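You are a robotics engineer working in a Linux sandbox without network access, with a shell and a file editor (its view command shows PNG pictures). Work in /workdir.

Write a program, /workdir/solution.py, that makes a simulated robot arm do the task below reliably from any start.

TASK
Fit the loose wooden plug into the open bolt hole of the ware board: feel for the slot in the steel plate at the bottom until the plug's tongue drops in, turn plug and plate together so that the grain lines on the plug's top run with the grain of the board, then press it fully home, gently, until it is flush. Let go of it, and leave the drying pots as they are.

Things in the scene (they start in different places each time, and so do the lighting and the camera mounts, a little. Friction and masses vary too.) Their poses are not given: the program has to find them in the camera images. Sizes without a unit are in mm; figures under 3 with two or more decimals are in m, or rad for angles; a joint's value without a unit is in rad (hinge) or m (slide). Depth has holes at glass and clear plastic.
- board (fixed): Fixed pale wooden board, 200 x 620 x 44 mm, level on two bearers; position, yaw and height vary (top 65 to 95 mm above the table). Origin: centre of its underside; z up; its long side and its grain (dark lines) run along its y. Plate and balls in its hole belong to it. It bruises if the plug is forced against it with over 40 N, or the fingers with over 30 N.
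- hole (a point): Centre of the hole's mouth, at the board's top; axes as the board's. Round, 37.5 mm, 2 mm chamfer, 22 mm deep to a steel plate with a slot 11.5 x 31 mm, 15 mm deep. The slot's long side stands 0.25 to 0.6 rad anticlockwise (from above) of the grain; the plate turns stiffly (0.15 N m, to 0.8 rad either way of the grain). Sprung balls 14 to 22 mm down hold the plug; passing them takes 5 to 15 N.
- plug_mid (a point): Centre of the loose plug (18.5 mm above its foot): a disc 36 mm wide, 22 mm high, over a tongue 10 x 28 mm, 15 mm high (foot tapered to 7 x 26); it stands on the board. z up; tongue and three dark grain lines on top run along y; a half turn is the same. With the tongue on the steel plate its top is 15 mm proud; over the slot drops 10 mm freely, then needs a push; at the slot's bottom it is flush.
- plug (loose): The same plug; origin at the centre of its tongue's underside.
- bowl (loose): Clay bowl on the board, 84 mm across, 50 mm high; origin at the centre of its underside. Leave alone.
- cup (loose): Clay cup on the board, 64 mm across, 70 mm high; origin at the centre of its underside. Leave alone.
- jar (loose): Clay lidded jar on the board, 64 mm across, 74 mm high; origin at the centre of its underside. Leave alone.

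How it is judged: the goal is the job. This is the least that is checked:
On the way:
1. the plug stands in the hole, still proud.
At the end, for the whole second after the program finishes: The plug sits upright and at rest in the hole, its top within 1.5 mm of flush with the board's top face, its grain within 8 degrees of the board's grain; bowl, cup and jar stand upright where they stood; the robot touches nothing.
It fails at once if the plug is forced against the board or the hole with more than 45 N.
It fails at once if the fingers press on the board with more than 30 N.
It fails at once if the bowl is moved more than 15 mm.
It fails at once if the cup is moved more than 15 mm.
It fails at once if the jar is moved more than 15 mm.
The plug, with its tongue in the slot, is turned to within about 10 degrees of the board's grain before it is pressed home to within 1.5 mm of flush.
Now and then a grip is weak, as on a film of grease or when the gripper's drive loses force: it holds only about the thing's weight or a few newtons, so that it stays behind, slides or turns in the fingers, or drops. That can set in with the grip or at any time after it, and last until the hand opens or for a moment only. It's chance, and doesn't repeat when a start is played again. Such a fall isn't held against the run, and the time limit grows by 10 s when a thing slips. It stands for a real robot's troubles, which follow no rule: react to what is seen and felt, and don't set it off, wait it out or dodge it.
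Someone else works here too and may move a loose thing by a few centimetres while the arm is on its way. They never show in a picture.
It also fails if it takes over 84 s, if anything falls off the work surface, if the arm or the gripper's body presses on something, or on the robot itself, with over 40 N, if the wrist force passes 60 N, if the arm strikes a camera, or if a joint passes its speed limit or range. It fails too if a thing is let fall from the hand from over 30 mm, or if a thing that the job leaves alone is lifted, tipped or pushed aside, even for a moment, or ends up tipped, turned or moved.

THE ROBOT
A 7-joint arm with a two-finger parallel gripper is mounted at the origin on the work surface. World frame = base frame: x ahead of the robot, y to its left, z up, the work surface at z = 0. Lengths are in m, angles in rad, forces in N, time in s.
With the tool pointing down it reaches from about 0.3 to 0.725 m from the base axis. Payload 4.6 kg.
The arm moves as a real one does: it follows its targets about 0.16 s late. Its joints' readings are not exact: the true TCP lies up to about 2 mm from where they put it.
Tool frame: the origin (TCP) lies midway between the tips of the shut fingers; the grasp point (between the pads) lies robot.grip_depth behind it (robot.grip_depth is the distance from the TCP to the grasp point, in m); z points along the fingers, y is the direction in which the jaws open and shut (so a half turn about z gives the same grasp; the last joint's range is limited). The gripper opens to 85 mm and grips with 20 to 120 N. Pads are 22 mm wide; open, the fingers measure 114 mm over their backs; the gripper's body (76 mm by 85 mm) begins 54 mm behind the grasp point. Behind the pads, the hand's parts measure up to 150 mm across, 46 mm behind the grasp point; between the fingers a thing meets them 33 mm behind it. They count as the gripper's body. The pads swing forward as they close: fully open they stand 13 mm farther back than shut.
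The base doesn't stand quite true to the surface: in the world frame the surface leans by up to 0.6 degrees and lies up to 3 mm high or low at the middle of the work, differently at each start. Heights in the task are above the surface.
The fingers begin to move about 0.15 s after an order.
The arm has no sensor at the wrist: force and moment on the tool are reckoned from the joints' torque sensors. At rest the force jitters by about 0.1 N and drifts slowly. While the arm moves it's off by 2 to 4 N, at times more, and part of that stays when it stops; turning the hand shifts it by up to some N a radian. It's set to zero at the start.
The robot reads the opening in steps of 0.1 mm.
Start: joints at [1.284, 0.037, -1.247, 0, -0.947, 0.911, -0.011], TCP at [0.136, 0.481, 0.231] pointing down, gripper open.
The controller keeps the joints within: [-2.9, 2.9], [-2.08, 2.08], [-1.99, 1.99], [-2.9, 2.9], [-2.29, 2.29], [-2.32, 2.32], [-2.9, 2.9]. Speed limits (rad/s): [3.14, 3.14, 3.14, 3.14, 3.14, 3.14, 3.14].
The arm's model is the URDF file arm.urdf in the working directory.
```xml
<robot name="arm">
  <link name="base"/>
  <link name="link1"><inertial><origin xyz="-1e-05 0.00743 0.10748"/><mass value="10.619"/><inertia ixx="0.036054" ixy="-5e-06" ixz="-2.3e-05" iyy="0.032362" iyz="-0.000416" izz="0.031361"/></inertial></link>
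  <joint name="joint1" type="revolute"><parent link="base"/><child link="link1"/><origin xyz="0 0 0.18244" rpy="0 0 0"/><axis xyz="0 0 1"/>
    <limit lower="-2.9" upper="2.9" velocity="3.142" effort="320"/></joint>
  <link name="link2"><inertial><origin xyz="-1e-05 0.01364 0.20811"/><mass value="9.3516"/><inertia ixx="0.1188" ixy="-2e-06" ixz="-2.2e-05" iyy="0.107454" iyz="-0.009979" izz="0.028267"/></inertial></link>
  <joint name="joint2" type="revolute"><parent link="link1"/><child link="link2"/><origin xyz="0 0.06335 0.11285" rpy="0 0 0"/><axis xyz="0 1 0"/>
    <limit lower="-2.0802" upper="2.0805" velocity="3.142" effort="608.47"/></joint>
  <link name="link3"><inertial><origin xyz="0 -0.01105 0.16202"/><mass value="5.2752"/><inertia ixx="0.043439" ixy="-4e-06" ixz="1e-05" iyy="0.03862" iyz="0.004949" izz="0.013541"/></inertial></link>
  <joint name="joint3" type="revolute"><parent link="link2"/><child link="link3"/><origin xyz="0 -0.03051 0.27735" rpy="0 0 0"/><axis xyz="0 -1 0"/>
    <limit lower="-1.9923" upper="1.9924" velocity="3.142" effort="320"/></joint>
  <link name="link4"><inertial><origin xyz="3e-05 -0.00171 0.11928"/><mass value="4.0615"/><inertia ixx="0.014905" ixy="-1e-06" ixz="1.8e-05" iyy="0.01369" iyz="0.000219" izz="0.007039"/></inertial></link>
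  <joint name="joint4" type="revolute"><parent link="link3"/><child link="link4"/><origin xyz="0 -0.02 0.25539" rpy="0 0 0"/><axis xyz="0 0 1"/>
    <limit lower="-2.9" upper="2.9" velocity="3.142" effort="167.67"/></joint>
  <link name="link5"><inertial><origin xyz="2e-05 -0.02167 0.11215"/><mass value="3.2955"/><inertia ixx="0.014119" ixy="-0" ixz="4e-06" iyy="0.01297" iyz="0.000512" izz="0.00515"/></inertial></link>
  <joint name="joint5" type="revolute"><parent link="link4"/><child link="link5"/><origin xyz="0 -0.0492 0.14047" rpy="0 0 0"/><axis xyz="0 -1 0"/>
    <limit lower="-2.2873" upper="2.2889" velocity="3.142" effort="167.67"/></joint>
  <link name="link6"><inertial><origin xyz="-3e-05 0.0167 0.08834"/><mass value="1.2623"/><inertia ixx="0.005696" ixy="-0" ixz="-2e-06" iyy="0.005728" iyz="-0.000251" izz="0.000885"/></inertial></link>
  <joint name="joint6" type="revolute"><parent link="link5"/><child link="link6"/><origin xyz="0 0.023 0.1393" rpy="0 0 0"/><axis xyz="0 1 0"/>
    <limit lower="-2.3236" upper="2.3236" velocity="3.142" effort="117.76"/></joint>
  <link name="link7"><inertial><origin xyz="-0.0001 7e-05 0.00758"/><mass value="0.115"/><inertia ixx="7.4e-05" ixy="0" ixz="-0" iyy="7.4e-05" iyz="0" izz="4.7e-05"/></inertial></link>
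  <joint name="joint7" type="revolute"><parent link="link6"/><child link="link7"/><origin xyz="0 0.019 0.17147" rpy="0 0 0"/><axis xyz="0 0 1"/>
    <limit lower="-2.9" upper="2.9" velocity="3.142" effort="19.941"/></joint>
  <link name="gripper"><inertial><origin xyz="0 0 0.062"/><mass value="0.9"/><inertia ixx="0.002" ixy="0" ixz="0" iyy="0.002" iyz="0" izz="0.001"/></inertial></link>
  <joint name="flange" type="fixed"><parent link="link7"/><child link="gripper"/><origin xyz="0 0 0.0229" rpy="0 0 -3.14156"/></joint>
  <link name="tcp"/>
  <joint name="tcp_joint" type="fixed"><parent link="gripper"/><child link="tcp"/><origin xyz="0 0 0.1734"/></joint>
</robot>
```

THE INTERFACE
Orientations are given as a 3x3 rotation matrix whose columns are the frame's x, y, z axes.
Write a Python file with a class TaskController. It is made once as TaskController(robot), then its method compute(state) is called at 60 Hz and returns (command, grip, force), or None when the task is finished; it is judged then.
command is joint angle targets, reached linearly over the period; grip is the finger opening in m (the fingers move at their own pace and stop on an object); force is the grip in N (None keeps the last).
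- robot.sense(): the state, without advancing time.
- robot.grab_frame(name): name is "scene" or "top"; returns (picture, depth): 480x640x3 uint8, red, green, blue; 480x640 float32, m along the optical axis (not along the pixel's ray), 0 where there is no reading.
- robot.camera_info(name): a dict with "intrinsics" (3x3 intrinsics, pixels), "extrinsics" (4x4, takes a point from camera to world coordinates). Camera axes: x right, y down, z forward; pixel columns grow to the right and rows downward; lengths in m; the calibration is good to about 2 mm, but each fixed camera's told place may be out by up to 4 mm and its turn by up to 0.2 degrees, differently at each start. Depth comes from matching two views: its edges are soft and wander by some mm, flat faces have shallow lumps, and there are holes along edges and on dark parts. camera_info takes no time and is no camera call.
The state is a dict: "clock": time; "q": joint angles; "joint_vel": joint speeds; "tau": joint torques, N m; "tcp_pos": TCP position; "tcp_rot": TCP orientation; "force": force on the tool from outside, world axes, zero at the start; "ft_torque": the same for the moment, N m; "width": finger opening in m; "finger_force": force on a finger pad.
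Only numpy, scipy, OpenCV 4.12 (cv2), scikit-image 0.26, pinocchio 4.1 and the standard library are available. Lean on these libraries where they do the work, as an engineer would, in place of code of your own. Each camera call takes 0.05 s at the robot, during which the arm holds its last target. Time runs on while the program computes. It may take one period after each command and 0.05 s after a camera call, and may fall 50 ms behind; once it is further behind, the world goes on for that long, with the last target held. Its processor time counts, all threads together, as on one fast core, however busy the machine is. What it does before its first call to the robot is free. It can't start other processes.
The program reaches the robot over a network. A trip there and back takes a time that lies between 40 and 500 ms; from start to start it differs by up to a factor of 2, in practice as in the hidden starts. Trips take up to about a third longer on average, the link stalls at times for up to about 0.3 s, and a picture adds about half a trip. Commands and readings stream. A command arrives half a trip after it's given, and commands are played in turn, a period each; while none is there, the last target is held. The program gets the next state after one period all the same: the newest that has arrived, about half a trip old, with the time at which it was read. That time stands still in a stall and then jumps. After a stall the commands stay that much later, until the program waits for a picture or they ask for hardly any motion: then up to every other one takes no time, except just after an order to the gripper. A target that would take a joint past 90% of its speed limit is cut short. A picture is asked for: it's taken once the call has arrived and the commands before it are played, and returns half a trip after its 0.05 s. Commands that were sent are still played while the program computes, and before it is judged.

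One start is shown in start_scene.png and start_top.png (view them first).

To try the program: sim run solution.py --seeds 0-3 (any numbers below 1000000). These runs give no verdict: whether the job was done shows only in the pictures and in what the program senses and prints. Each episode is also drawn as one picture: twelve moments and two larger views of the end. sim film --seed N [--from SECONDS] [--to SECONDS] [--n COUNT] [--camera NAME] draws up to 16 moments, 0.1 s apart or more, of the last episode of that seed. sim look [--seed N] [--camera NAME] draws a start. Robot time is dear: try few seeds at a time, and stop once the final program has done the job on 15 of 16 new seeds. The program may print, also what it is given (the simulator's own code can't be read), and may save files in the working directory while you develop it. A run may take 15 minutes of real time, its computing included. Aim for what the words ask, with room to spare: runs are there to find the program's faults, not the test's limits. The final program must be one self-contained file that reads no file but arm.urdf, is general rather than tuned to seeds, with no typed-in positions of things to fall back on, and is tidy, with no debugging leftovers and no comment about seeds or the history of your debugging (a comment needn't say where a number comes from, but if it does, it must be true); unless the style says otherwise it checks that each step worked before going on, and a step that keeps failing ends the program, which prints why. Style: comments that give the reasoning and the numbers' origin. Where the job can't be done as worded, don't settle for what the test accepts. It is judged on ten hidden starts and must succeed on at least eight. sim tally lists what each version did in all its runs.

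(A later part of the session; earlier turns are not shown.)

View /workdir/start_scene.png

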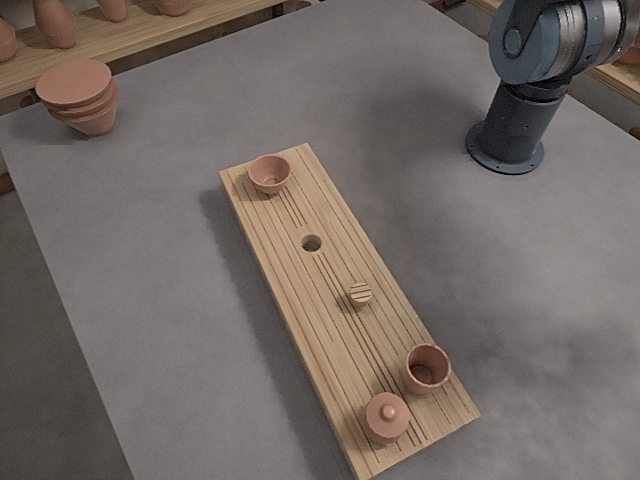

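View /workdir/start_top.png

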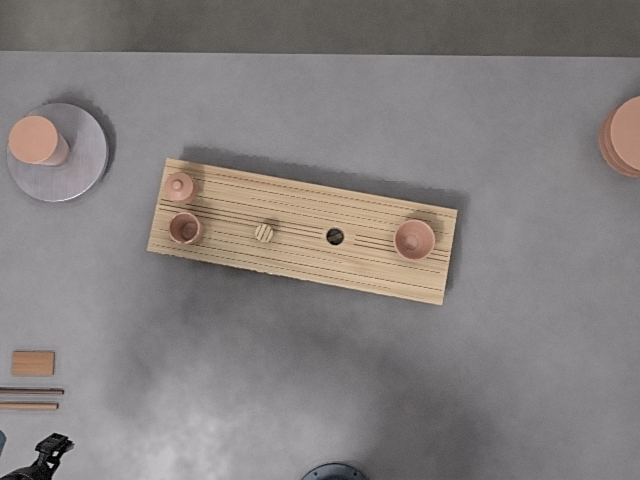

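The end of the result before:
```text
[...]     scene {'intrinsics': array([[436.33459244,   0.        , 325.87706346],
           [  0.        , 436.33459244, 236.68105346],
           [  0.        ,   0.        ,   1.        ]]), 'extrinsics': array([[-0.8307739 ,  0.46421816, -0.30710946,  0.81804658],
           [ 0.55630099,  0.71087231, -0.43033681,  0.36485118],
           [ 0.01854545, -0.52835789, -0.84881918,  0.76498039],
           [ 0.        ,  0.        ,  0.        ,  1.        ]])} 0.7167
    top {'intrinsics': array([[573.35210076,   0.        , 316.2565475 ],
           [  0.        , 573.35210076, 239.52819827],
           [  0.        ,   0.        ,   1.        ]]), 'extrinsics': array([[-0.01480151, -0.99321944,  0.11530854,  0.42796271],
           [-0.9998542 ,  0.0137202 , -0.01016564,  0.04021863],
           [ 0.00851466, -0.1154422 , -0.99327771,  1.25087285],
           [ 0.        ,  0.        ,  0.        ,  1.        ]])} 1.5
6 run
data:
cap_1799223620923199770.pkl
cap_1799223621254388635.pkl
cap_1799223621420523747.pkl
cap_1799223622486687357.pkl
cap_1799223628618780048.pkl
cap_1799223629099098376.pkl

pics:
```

```bash
cd /workdir; cat > view1.py <<'E'
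import pickle,glob,numpy as np,cv2
fs=sorted(glob.glob('data/cap_*.pkl'))
def cloud(dep,info):
    K=info['intrinsics'];T=info['extrinsics']
    v,u=np.mgrid[:480,:640]
    P=np.stack([(u-K[0,2])/K[0,0]*dep,(v-K[1,2])/K[1,1]*dep,dep],-1)
    return P@T[:3,:3].T+T[:3,3]
rows=[]
for f in fs:
    d=pickle.load(open(f,'rb'))
    print(f,d['top']['info']['extrinsics'][:3,3])
    r=[]
    for n in('top','scene'):
        im,dep=d[n]['frames'][0]
        z=cloud(dep,d[n]['info'])[...,2]
        c=cv2.applyColorMap(np.clip((z+.01)/.18*255,0,255).astype(np.uint8),cv2.COLORMAP_TURBO);c[dep==0]=0
        r+= [im[...,::-1],c]
        d2=d[n]['frames'][1]
        m=(dep>0)&(d2[1]>0)
        print(n,np.median(np.abs(dep-d2[1])[m]),np.std(im.astype(float)-d2[0]))
    rows.append(np.hstack(r))
cv2.imwrite('pics/a.png',np.vstack(rows[:3]));cv2.imwrite('pics/b.png',np.vstack(rows[3:]))
E
python view1.py
```

View /workdir/pics/a.png

View /workdir/pics/b.png

```text
data/cap_1799223620923199770.pkl [0.42922038 0.03582818 1.26106407]
top 0.0028458834 2.881191670189377
scene 0.0018697381 3.5051770677144214
data/cap_1799223621254388635.pkl [0.42627025 0.04762351 1.26263606]
top 0.002839744 3.1590445735180497
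scene 0.0019394159 3.4736125991682862
data/cap_1799223621420523747.pkl [0.43406284 0.02175336 1.24028137]
top 0.0027794838 2.796512219788254
scene 0.0018780828 3.4401644734490047
data/cap_1799223622486687357.pkl [0.42926071 0.03916574 1.26133132]
top 0.0029063225 2.7793466218235015
scene 0.0017616749 3.314960314908944
data/cap_1799223628618780048.pkl [0.42796271 0.04021863 1.25087285]
top 0.0027981997 3.171581670844609
scene 0.0018628836 3.5593472528607153
data/cap_1799223629099098376.pkl [0.42690691 0.027897   1.26839725]
top 0.0029177666 2.9630730080441485
scene 0.0018923879 3.567147252927439
```

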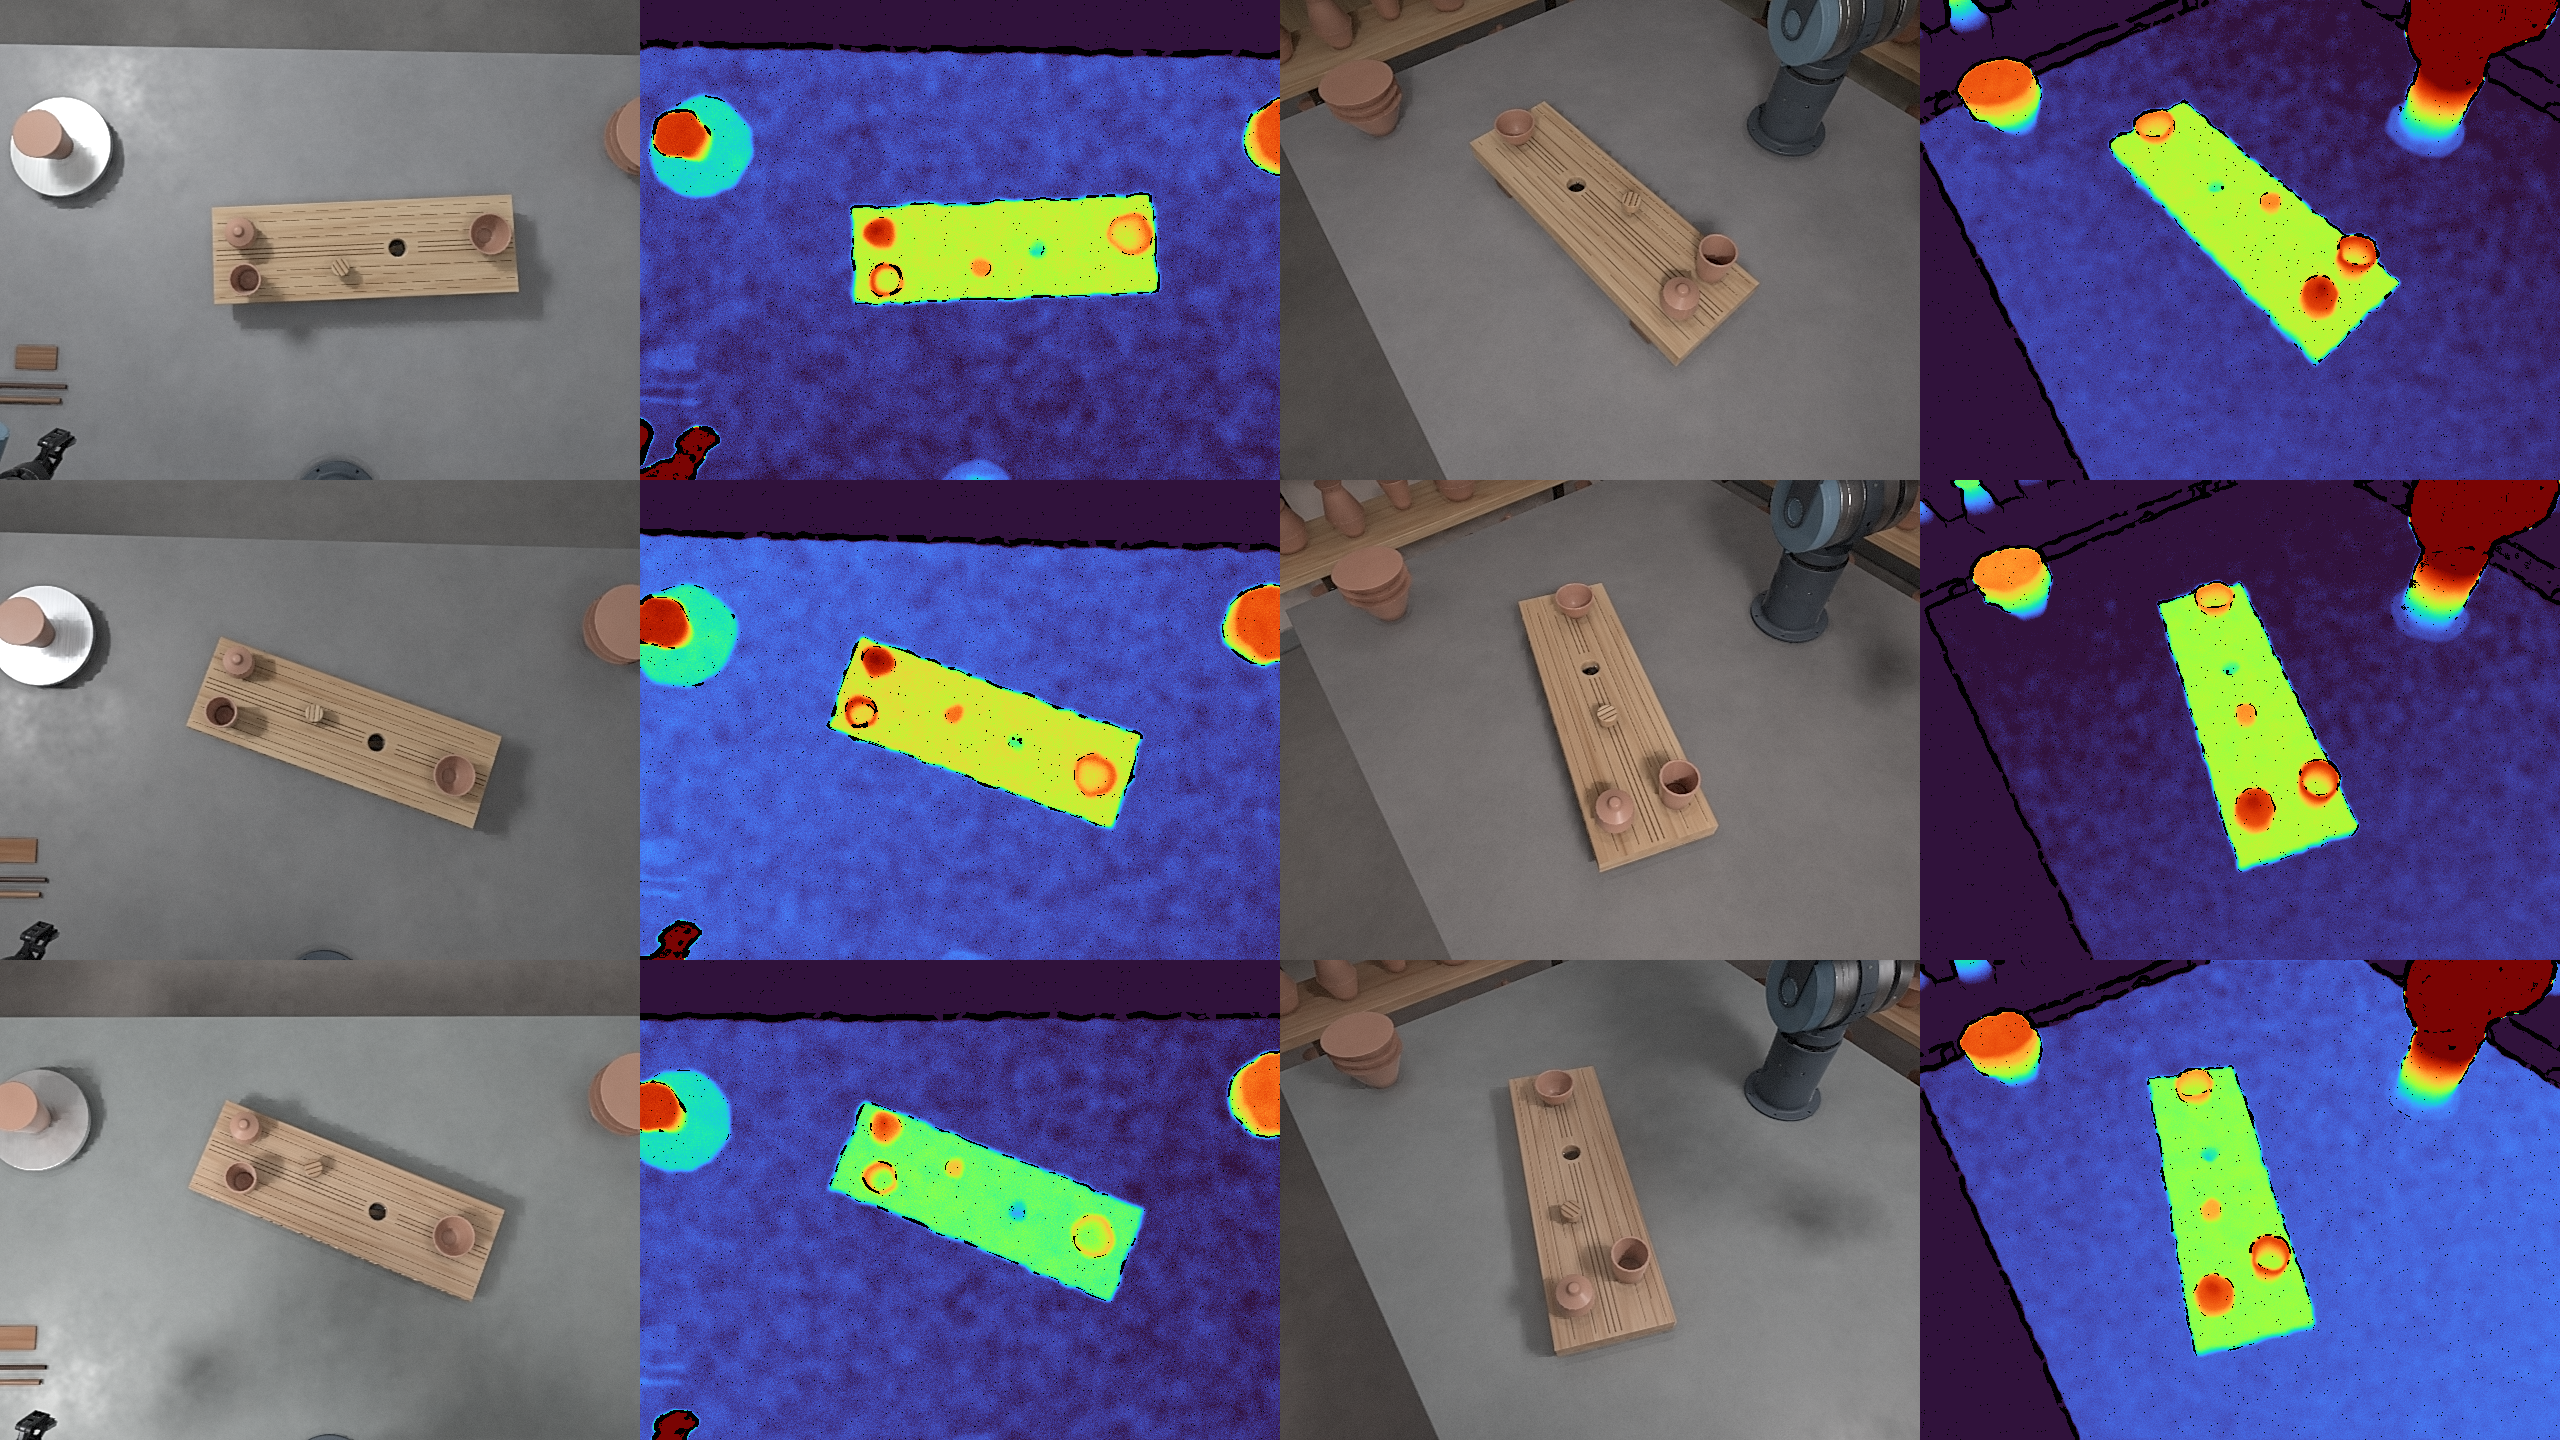

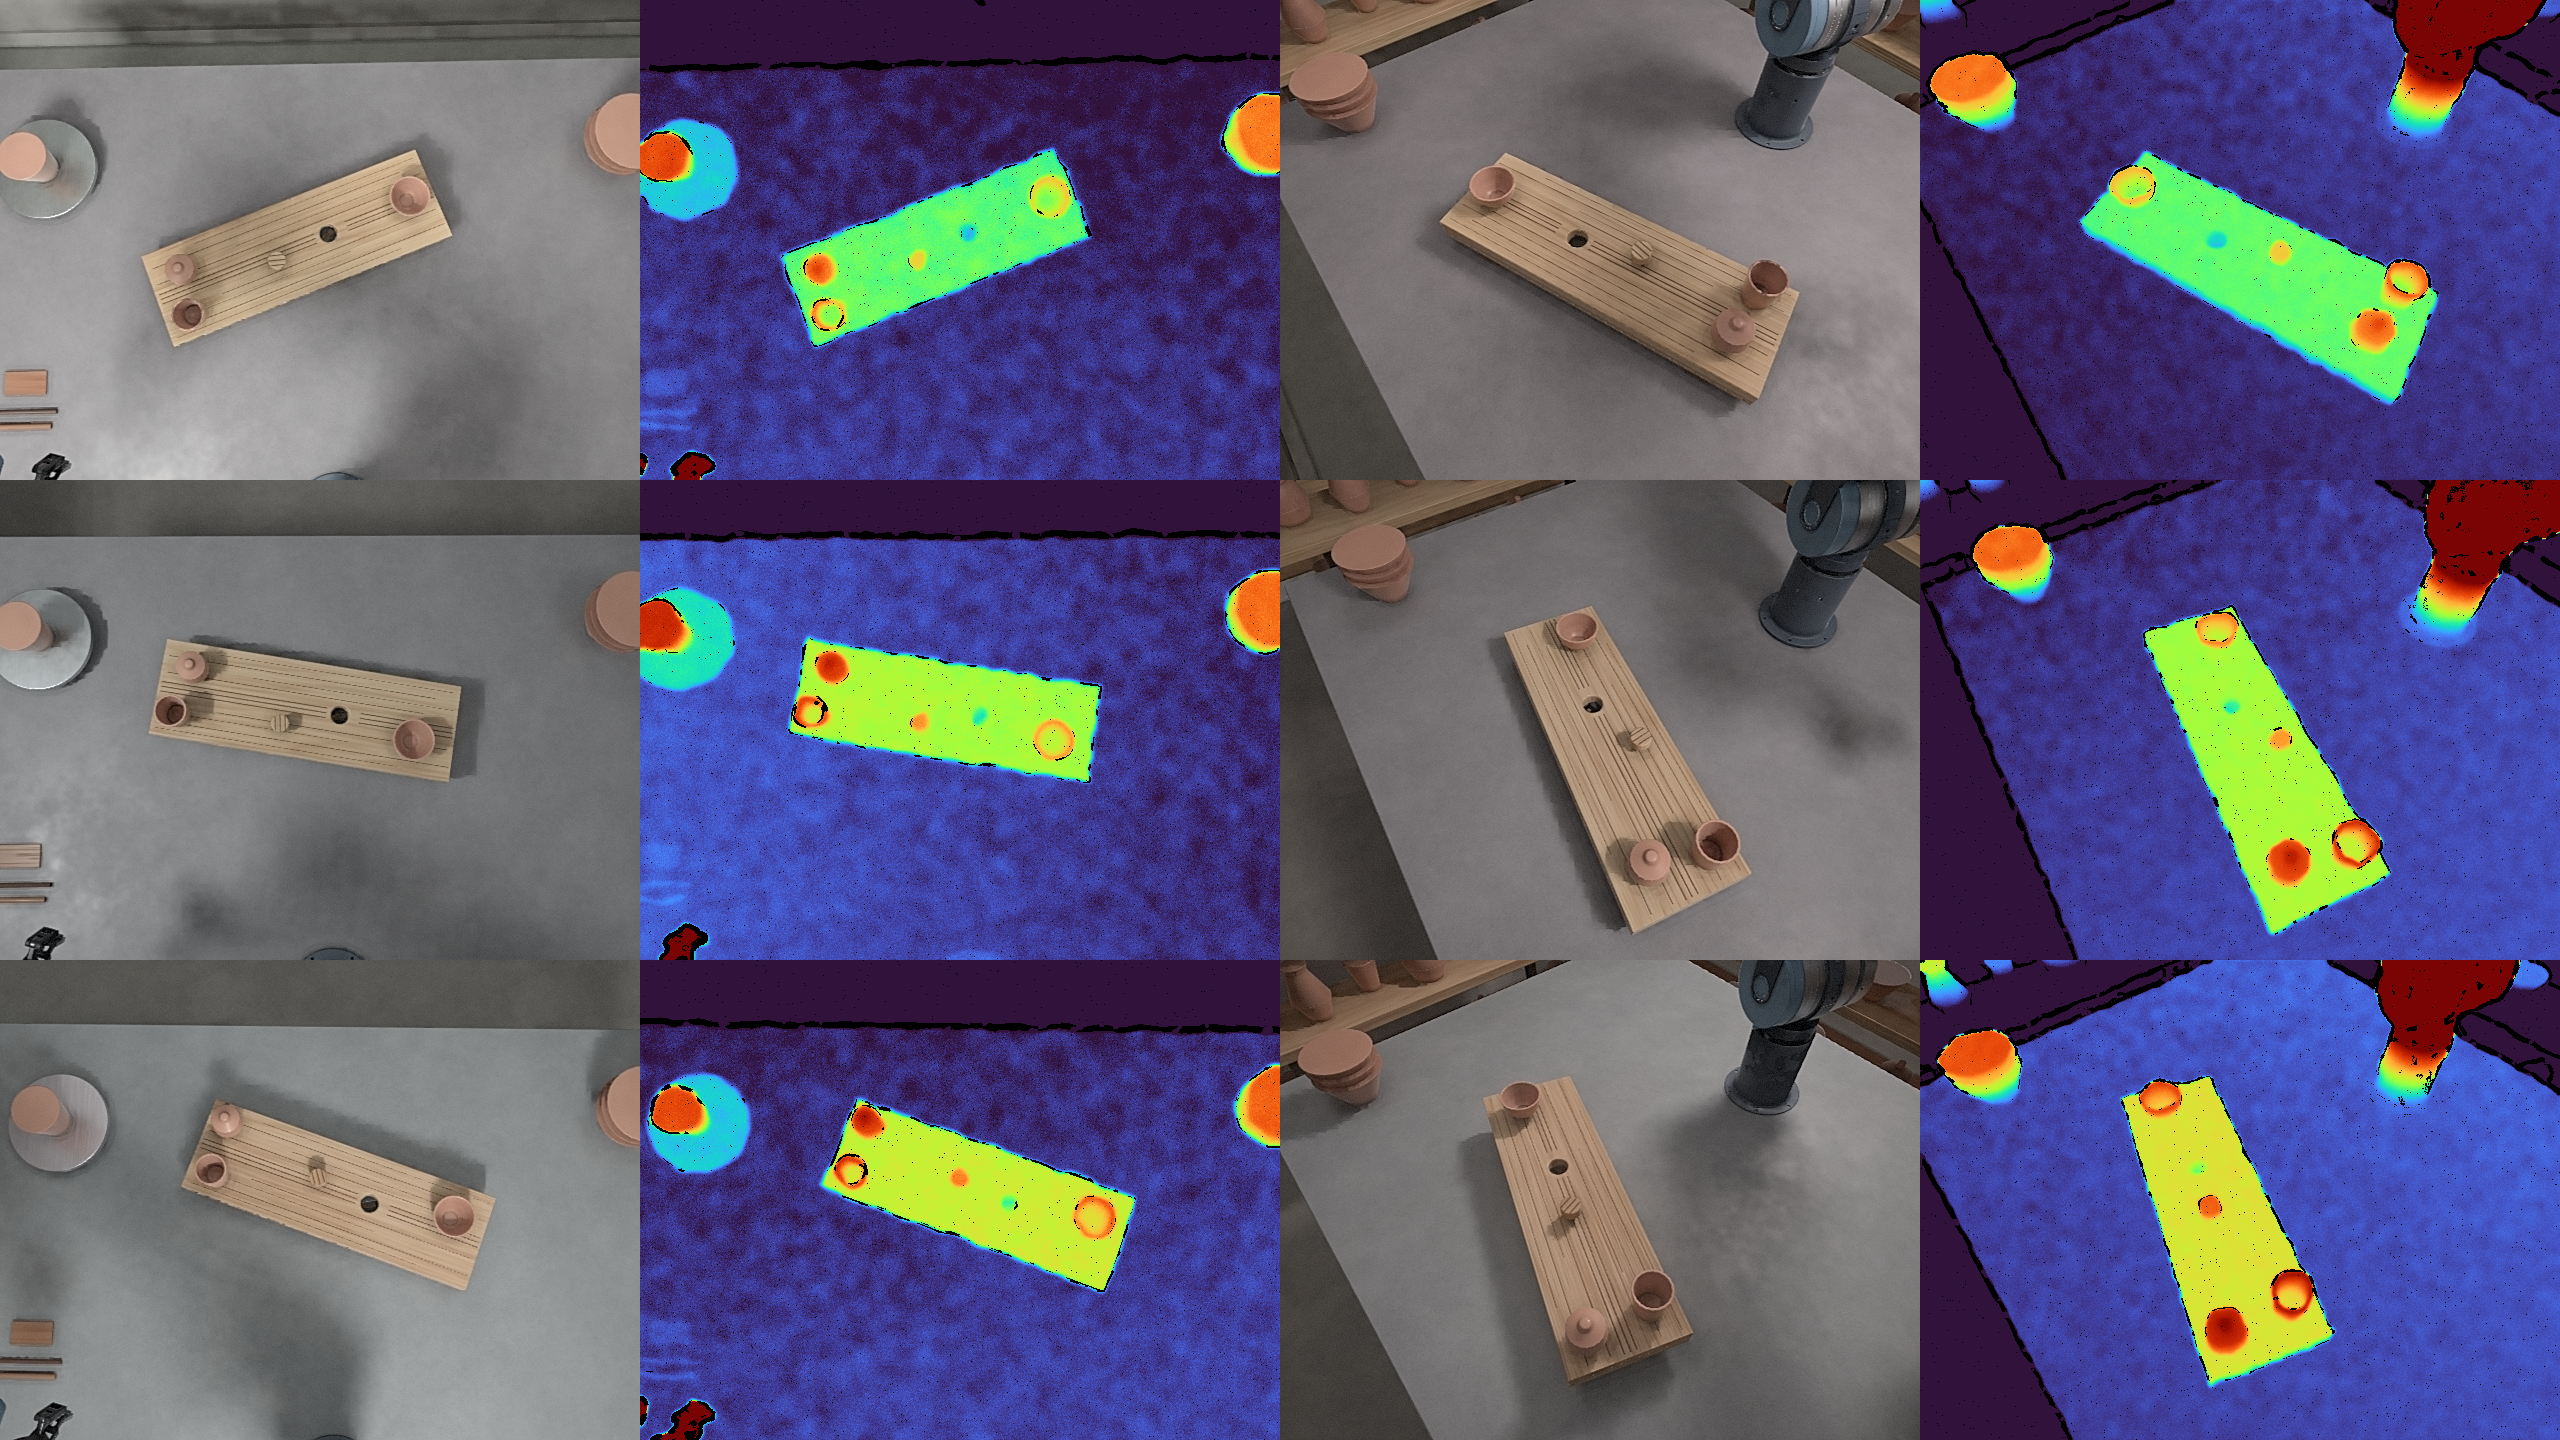

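```bash
cd /workdir; cat > view2.py <<'E'
import pickle,glob,numpy as np,cv2
from scipy import ndimage as ndi
fs=sorted(glob.glob('data/cap_*.pkl'))
def cloud(dep,info):
    K=info['intrinsics'];T=info['extrinsics']
    v,u=np.mgrid[:480,:640]
    P=np.stack([(u-K[0,2])/K[0,0]*dep,(v-K[1,2])/K[1,1]*dep,dep],-1)
    return P@T[:3,:3].T+T[:3,3]
def rect(im,info,c,half=.035,n=280):
    K=info['intrinsics'];T=info['extrinsics']
    g=np.linspace(-half,half,n)
    X,Y=np.meshgrid(g,-g)
    P=np.stack([X+c[0],Y+c[1],0*X+c[2]],-1)
    p=(P-T[:3,3])@T[:3,:3]@K.T
    return cv2.remap(im,(p[...,0]/p[...,2]).astype('f'),(p[...,1]/p[...,2]).astype('f'),cv2.INTER_CUBIC)
rows=[]
for f in fs:
    d=pickle.load(open(f,'rb'))
    r=[]
    for n in('top','scene'):
        im,dep=d[n]['frames'][0]
        P=cloud(dep,d[n]['info']);z=P[...,2]
        ok=(dep>0)&(P[...,0]>.25)&(P[...,0]<.8)&(abs(P[...,1])<.42)
        m=ok&(z>.055)&(z<.105)
        zb=np.median(z[m]); m=ok&(abs(z-zb)<.007)
        for i in range(3):
            A=np.c_[P[m][:,:2],np.ones(m.sum())];co=np.linalg.lstsq(A,z[m],rcond=None)[0]
            h=z-(P[...,0]*co[0]+P[...,1]*co[1]+co[2]); m=ok&(abs(h)<.006)
        m=ndi.binary_opening(m,iterations=1)
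        (cx,cy),(w,l),a=cv2.minAreaRect(P[m][:,:2].astype('f'))
        rr=np.hypot(P[...,0]-cx,P[...,1]-cy)
        pm=ok&(rr<.13)&(h>.028); hm=ok&(rr<.09)&(h<-.008)&(h>-.04)
        pl=np.median(P[pm],0);ho=np.median(P[hm],0)
        ph=np.median(h[pm])
        pl[2]=co@[pl[0],pl[1],1]+.037;ho[2]=co@[ho[0],ho[1],1]
        print(n,np.round(co,4),np.round([cx,cy,w,l,a],4),np.round(pl,4),round(ph,4),np.round(ho,4))
        av=np.mean([x[0] for x in d[n]['frames']],0).astype(np.uint8)
        r+=[rect(im,d[n]['info'],pl),rect(av,d[n]['info'],pl),rect(av,d[n]['info'],ho)]
    rows.append(np.hstack(r)[...,::-1])
cv2.imwrite('pics/a.png',np.vstack(rows))
E
python view2.py
```

View /workdir/pics/a.png

```text
top [0.0075 0.0004 0.0842] [ 0.5367 -0.0461  0.1978  0.6155  3.9068] [0.4953 0.0017 0.1249] 0.0335 [ 0.5382 -0.1175  0.0882]
scene [0.0089 0.0015 0.0808] [ 0.538  -0.0442  0.2054  0.6229  3.9092] [0.5007 0.0097 0.1223] 0.0356 [ 0.5379 -0.1213  0.0854]
top [0.008  0.0048 0.0894] [ 5.52000e-01 -3.27000e-02  6.19500e-01  1.98600e-01  7.14101e+01] [0.5829 0.0314 0.1313] 0.0329 [ 0.5317 -0.0978  0.0932]
scene [0.0008 0.0104 0.082 ] [ 5.46000e-01 -3.08000e-02  6.25300e-01  2.01500e-01  7.11025e+01] [0.5813 0.0329 0.1199] 0.0359 [ 0.5163 -0.1081  0.0813]
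top [-0.0029  0.0079  0.07  ] [ 5.7840e-01 -3.5300e-02  6.2090e-01  2.0230e-01  6.8154e+01] [0.6358 0.0289 0.1054] 0.036 [ 0.5548 -0.103   0.0676]
scene [-0.0056  0.0084  0.0789] [ 5.71600e-01 -3.76000e-02  6.26300e-01  2.00000e-01  6.77938e+01] [0.6292 0.0317 0.1127] 0.0364 [ 0.5429 -0.1124  0.075 ]
top [-0.012   0.0033  0.0733] [ 0.5649  0.0782  0.199   0.62   20.6534] [0.5327 0.118  0.1042] 0.034 [0.5938 0.0121 0.0662]
scene [-0.0093  0.0004  0.0726] [ 0.5673  0.0711  0.2061  0.6218 20.5369] [0.5383 0.1145 0.1047] 0.0363 [ 0.587  -0.0016  0.0672]
top [-0.0032  0.0101  0.0835] [5.85300e-01 5.06000e-02 6.16500e-01 1.97200e-01 7.99218e+01] [0.556  0.1024 0.1198] 0.0354 [ 0.5738 -0.0199  0.0815]
scene [-0.0037  0.0084  0.0833] [5.86700e-01 4.58000e-02 6.23500e-01 2.01600e-01 8.00715e+01] [0.5597 0.1055 0.1192] 0.0358 [ 0.5732 -0.0287  0.081 ]
top [-0.0059 -0.0025  0.0942] [5.93700e-01 9.00000e-04 6.18600e-01 2.00600e-01 7.06711e+01] [0.6168 0.0389 0.1275] 0.0337 [ 0.5768 -0.0642  0.091 ]
scene [-0.0085  0.0007  0.1012] [5.95400e-01 2.20000e-03 6.22800e-01 1.99400e-01 7.09291e+01] [0.6212 0.0452 0.1329] 0.0363 [ 0.5671 -0.0743  0.0963]
```

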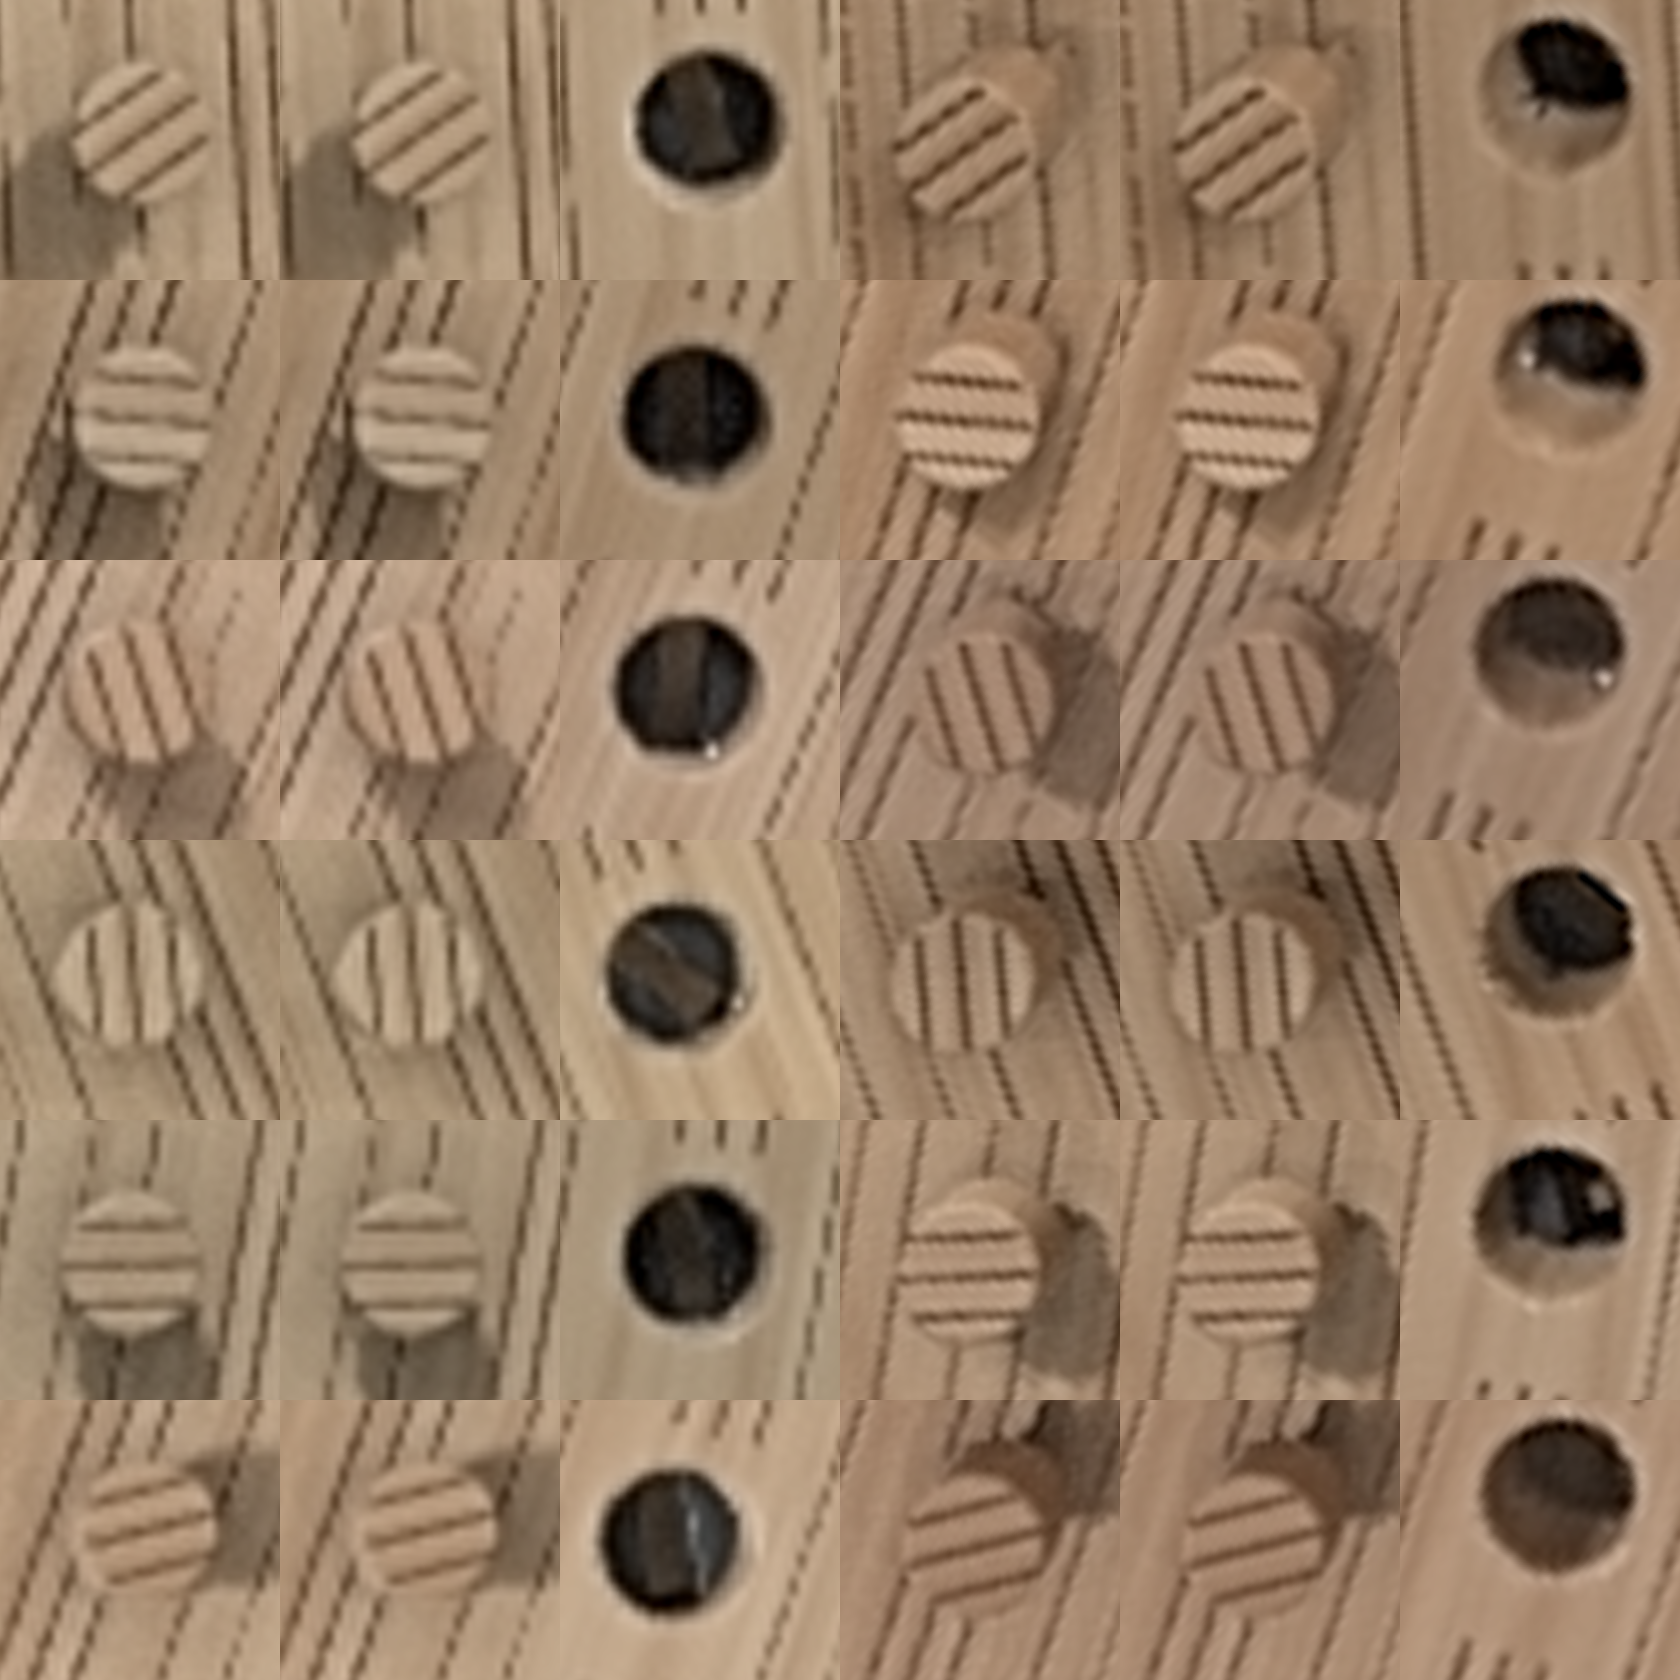

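```bash
cd /workdir; cat > exp1.py <<'E'
import numpy as np, time, pickle, cv2, pinocchio as pin
from scipy import ndimage as ndi
DT=1/60
def cloud(dep,info):
    K=info['intrinsics'];T=info['extrinsics']
    v,u=np.mgrid[:480,:640]
    P=np.stack([(u-K[0,2])/K[0,0]*dep,(v-K[1,2])/K[1,1]*dep,dep],-1)
    return P@T[:3,:3].T+T[:3,3]
def rough(dep,info):
    P=cloud(dep,info);z=P[...,2]
    ok=(dep>0)&(P[...,0]>.25)&(P[...,0]<.8)&(abs(P[...,1])<.42)
    m=ok&(z>.055)&(z<.105)
    zb=np.median(z[m]); m=ok&(abs(z-zb)<.007)
    for i in range(3):
        A=np.c_[P[m][:,:2],np.ones(m.sum())];co=np.linalg.lstsq(A,z[m],rcond=None)[0]
        h=z-(P[...,0]*co[0]+P[...,1]*co[1]+co[2]); m=ok&(abs(h)<.006)
    m=ndi.binary_opening(m,iterations=1)
    (cx,cy),(w,l),a=cv2.minAreaRect(P[m][:,:2].astype('f'))
    rr=np.hypot(P[...,0]-cx,P[...,1]-cy)
    pm=ok&(rr<.13)&(h>.028)&(h<.05); hm=ok&(rr<.09)&(h<-.008)&(h>-.04)
    pl=np.median(P[pm],0);ho=np.median(P[hm],0)
    pl[2]=co@[pl[0],pl[1],1];ho[2]=co@[ho[0],ho[1],1]
    return pl,ho
def rot(y):
    c,s=np.cos(y),np.sin(y); return np.array([[c,s,0],[s,-c,0],[0,0,-1.]])
class TaskController:
    def __init__(s, robot):
        s.m=pin.buildModelFromUrdf('arm.urdf');s.d=s.m.createData();s.f=s.m.getFrameId('tcp')
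        s.r=robot; s.g=s.run(); s.log=[]; s.pics=[]; s.grip=.085; s.force=40; s.q=None; s.tag=''
    def ik(s):
        q=s.q.copy();R=rot(s.p[3])
        for i in range(3):
            J=pin.computeFrameJacobian(s.m,s.d,q,s.f,pin.LOCAL_WORLD_ALIGNED); pin.framesForwardKinematics(s.m,s.d,q)
            M=s.d.oMf[s.f]; e=np.r_[s.p[:3]-M.translation,pin.log3(R@M.rotation.T)]
            q+=np.linalg.pinv(J)@e
        s.q=q
    def compute(s, st):
        s.st=st
        if s.q is None:
            s.q=st['q'].copy(); R=st['tcp_rot']; s.p=np.r_[st['tcp_pos'],np.arctan2(R[1,0],R[0,0])]
        try: next(s.g)
        except StopIteration:
            pickle.dump(dict(log=s.log,pics=s.pics,info={n:s.r.camera_info(n) for n in('top','scene')}),open('data/exp1_%d.pkl'%time.time_ns(),'wb')); return None
        s.ik(); s.log.append(dict(st,cmd=s.p.copy(),qc=s.q.copy(),tag=s.tag))
        return s.q,s.grip,s.force
    def move(s,p,T):
        a=s.p.copy();n=int(T*60)
        for i in range(1,n+1):
            u=i/n; s.p=a+(np.array(p)-a)*u**3*(10-15*u+6*u*u); yield
    def wait(s,T):
        for i in range(int(T*60)): yield
    def snap(s,t):
        s.pics.append((t,s.r.grab_frame('scene'),s.r.grab_frame('top'),s.r.sense()))
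    def run(s):
        s.snap('start')
        a,b=rough(s.pics[0][1][1],s.r.camera_info('scene')); pl,ho=rough(s.pics[0][2][1],s.r.camera_info('top'))
        zb=(a[2]+pl[2]+b[2]+ho[2])/4
        t=ho[:2]+(pl[:2]-ho[:2])*.4
        cam=s.r.camera_info('scene')['extrinsics'][:2,3]; az=np.arctan2(*(cam-t)[::-1])
        s.grip=0
        yield from s.move([*t,.23,az],2.5)
        yield from s.move([*t,zb+.012,az],1.5)
        yield from s.wait(.6)
        f0=s.st['force'].copy(); s.tag='touch'
        while s.st['force'][2]-f0[2]<7 and s.p[2]>zb-.012:
            s.p[2]-=.002*DT; yield
        s.tag='hold'
        yield from s.wait(1.5)
        print(zb,s.p,s.st['tcp_pos'],s.st['force']-f0)
        s.snap('touch'); z0=s.st['tcp_pos'][2]
        s.tag='up'
        yield from s.move([*t,z0+.004,az],2)
        yield from s.wait(.6); s.snap('az')
        for d in (np.pi/4,np.pi/2):
            yield from s.move([*t,z0+.004,az-d],1)
            yield from s.wait(.6); s.snap('az-%.2f'%d)
        s.tag='lat'
        for d in ([.003,0],[0,0],[0,.003],[0,0]):
            yield from s.move([*(t+d),z0+.004,az-np.pi/2],.6)
            yield from s.wait(.5)
        s.tag='open'
        yield from s.move([*t,z0+.09,az],1.5); s.grip=.085
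        yield from s.move([*pl[:2],z0+.09,az],1.)
        yield from s.wait(.5); s.snap('hover')
        yield from s.move([*pl[:2],z0+.027,az],1.5)
        yield from s.wait(.5); s.snap('down')
        s.tag='close'; s.grip=0
        yield from s.wait(1.5); s.snap('held')
        yield from s.move([*pl[:2],z0+.031,az],.6)
        yield from s.wait(.5); s.snap('lift')
        yield from s.move([*pl[:2],z0+.027,az],.8)
        yield from s.wait(.4)
        s.tag='release';s.grip=.06
        yield from s.wait(1)
        yield from s.move([*pl[:2],z0+.07,az],1)
        yield from s.wait(.5); s.snap('after')
E
sim run exp1.py --seeds 0-1; ls data pics
```

```text
seed 0: ran (41.52 s, 0.19 s of it while the program computed)
  peaks (forces smoothed over 0.04 s; joint_speed as a share of its limit): {'wrist_N': 17.76, 'joint_speed': 0.59}
  printed:
    0.0717341444112536 [ 0.58643032 -0.05010597  0.06956748  1.08708346] [ 0.58648765 -0.05011278  0.07043682] [-4.2314599   0.24913698 15.67988411]
seed 1: ran (39.73 s, 0.25 s of it while the program computed)
  peaks (forces smoothed over 0.04 s; joint_speed as a share of its limit): {'wrist_N': 18.19, 'joint_speed': 0.6}
  printed:
    0.06704972248385047 [0.56828187 0.05565068 0.06988306 0.88393443] [0.5683264  0.05560351 0.07074048] [-5.55316903 -0.98835782 15.69436918]
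seed 0 drawn, picture: /workdir/pics/film_8_0.png
seed 1 drawn, picture: /workdir/pics/film_8_1.png
2 run
data:
cap_1799223620923199770.pkl
cap_1799223621254388635.pkl
cap_1799223621420523747.pkl
cap_1799223622486687357.pkl
cap_1799223628618780048.pkl
cap_1799223629099098376.pkl
exp1_1799223845513282275.pkl
exp1_1799223847677673458.pkl

pics:
a.png
b.png
film_8_0.png
film_8_1.png
```

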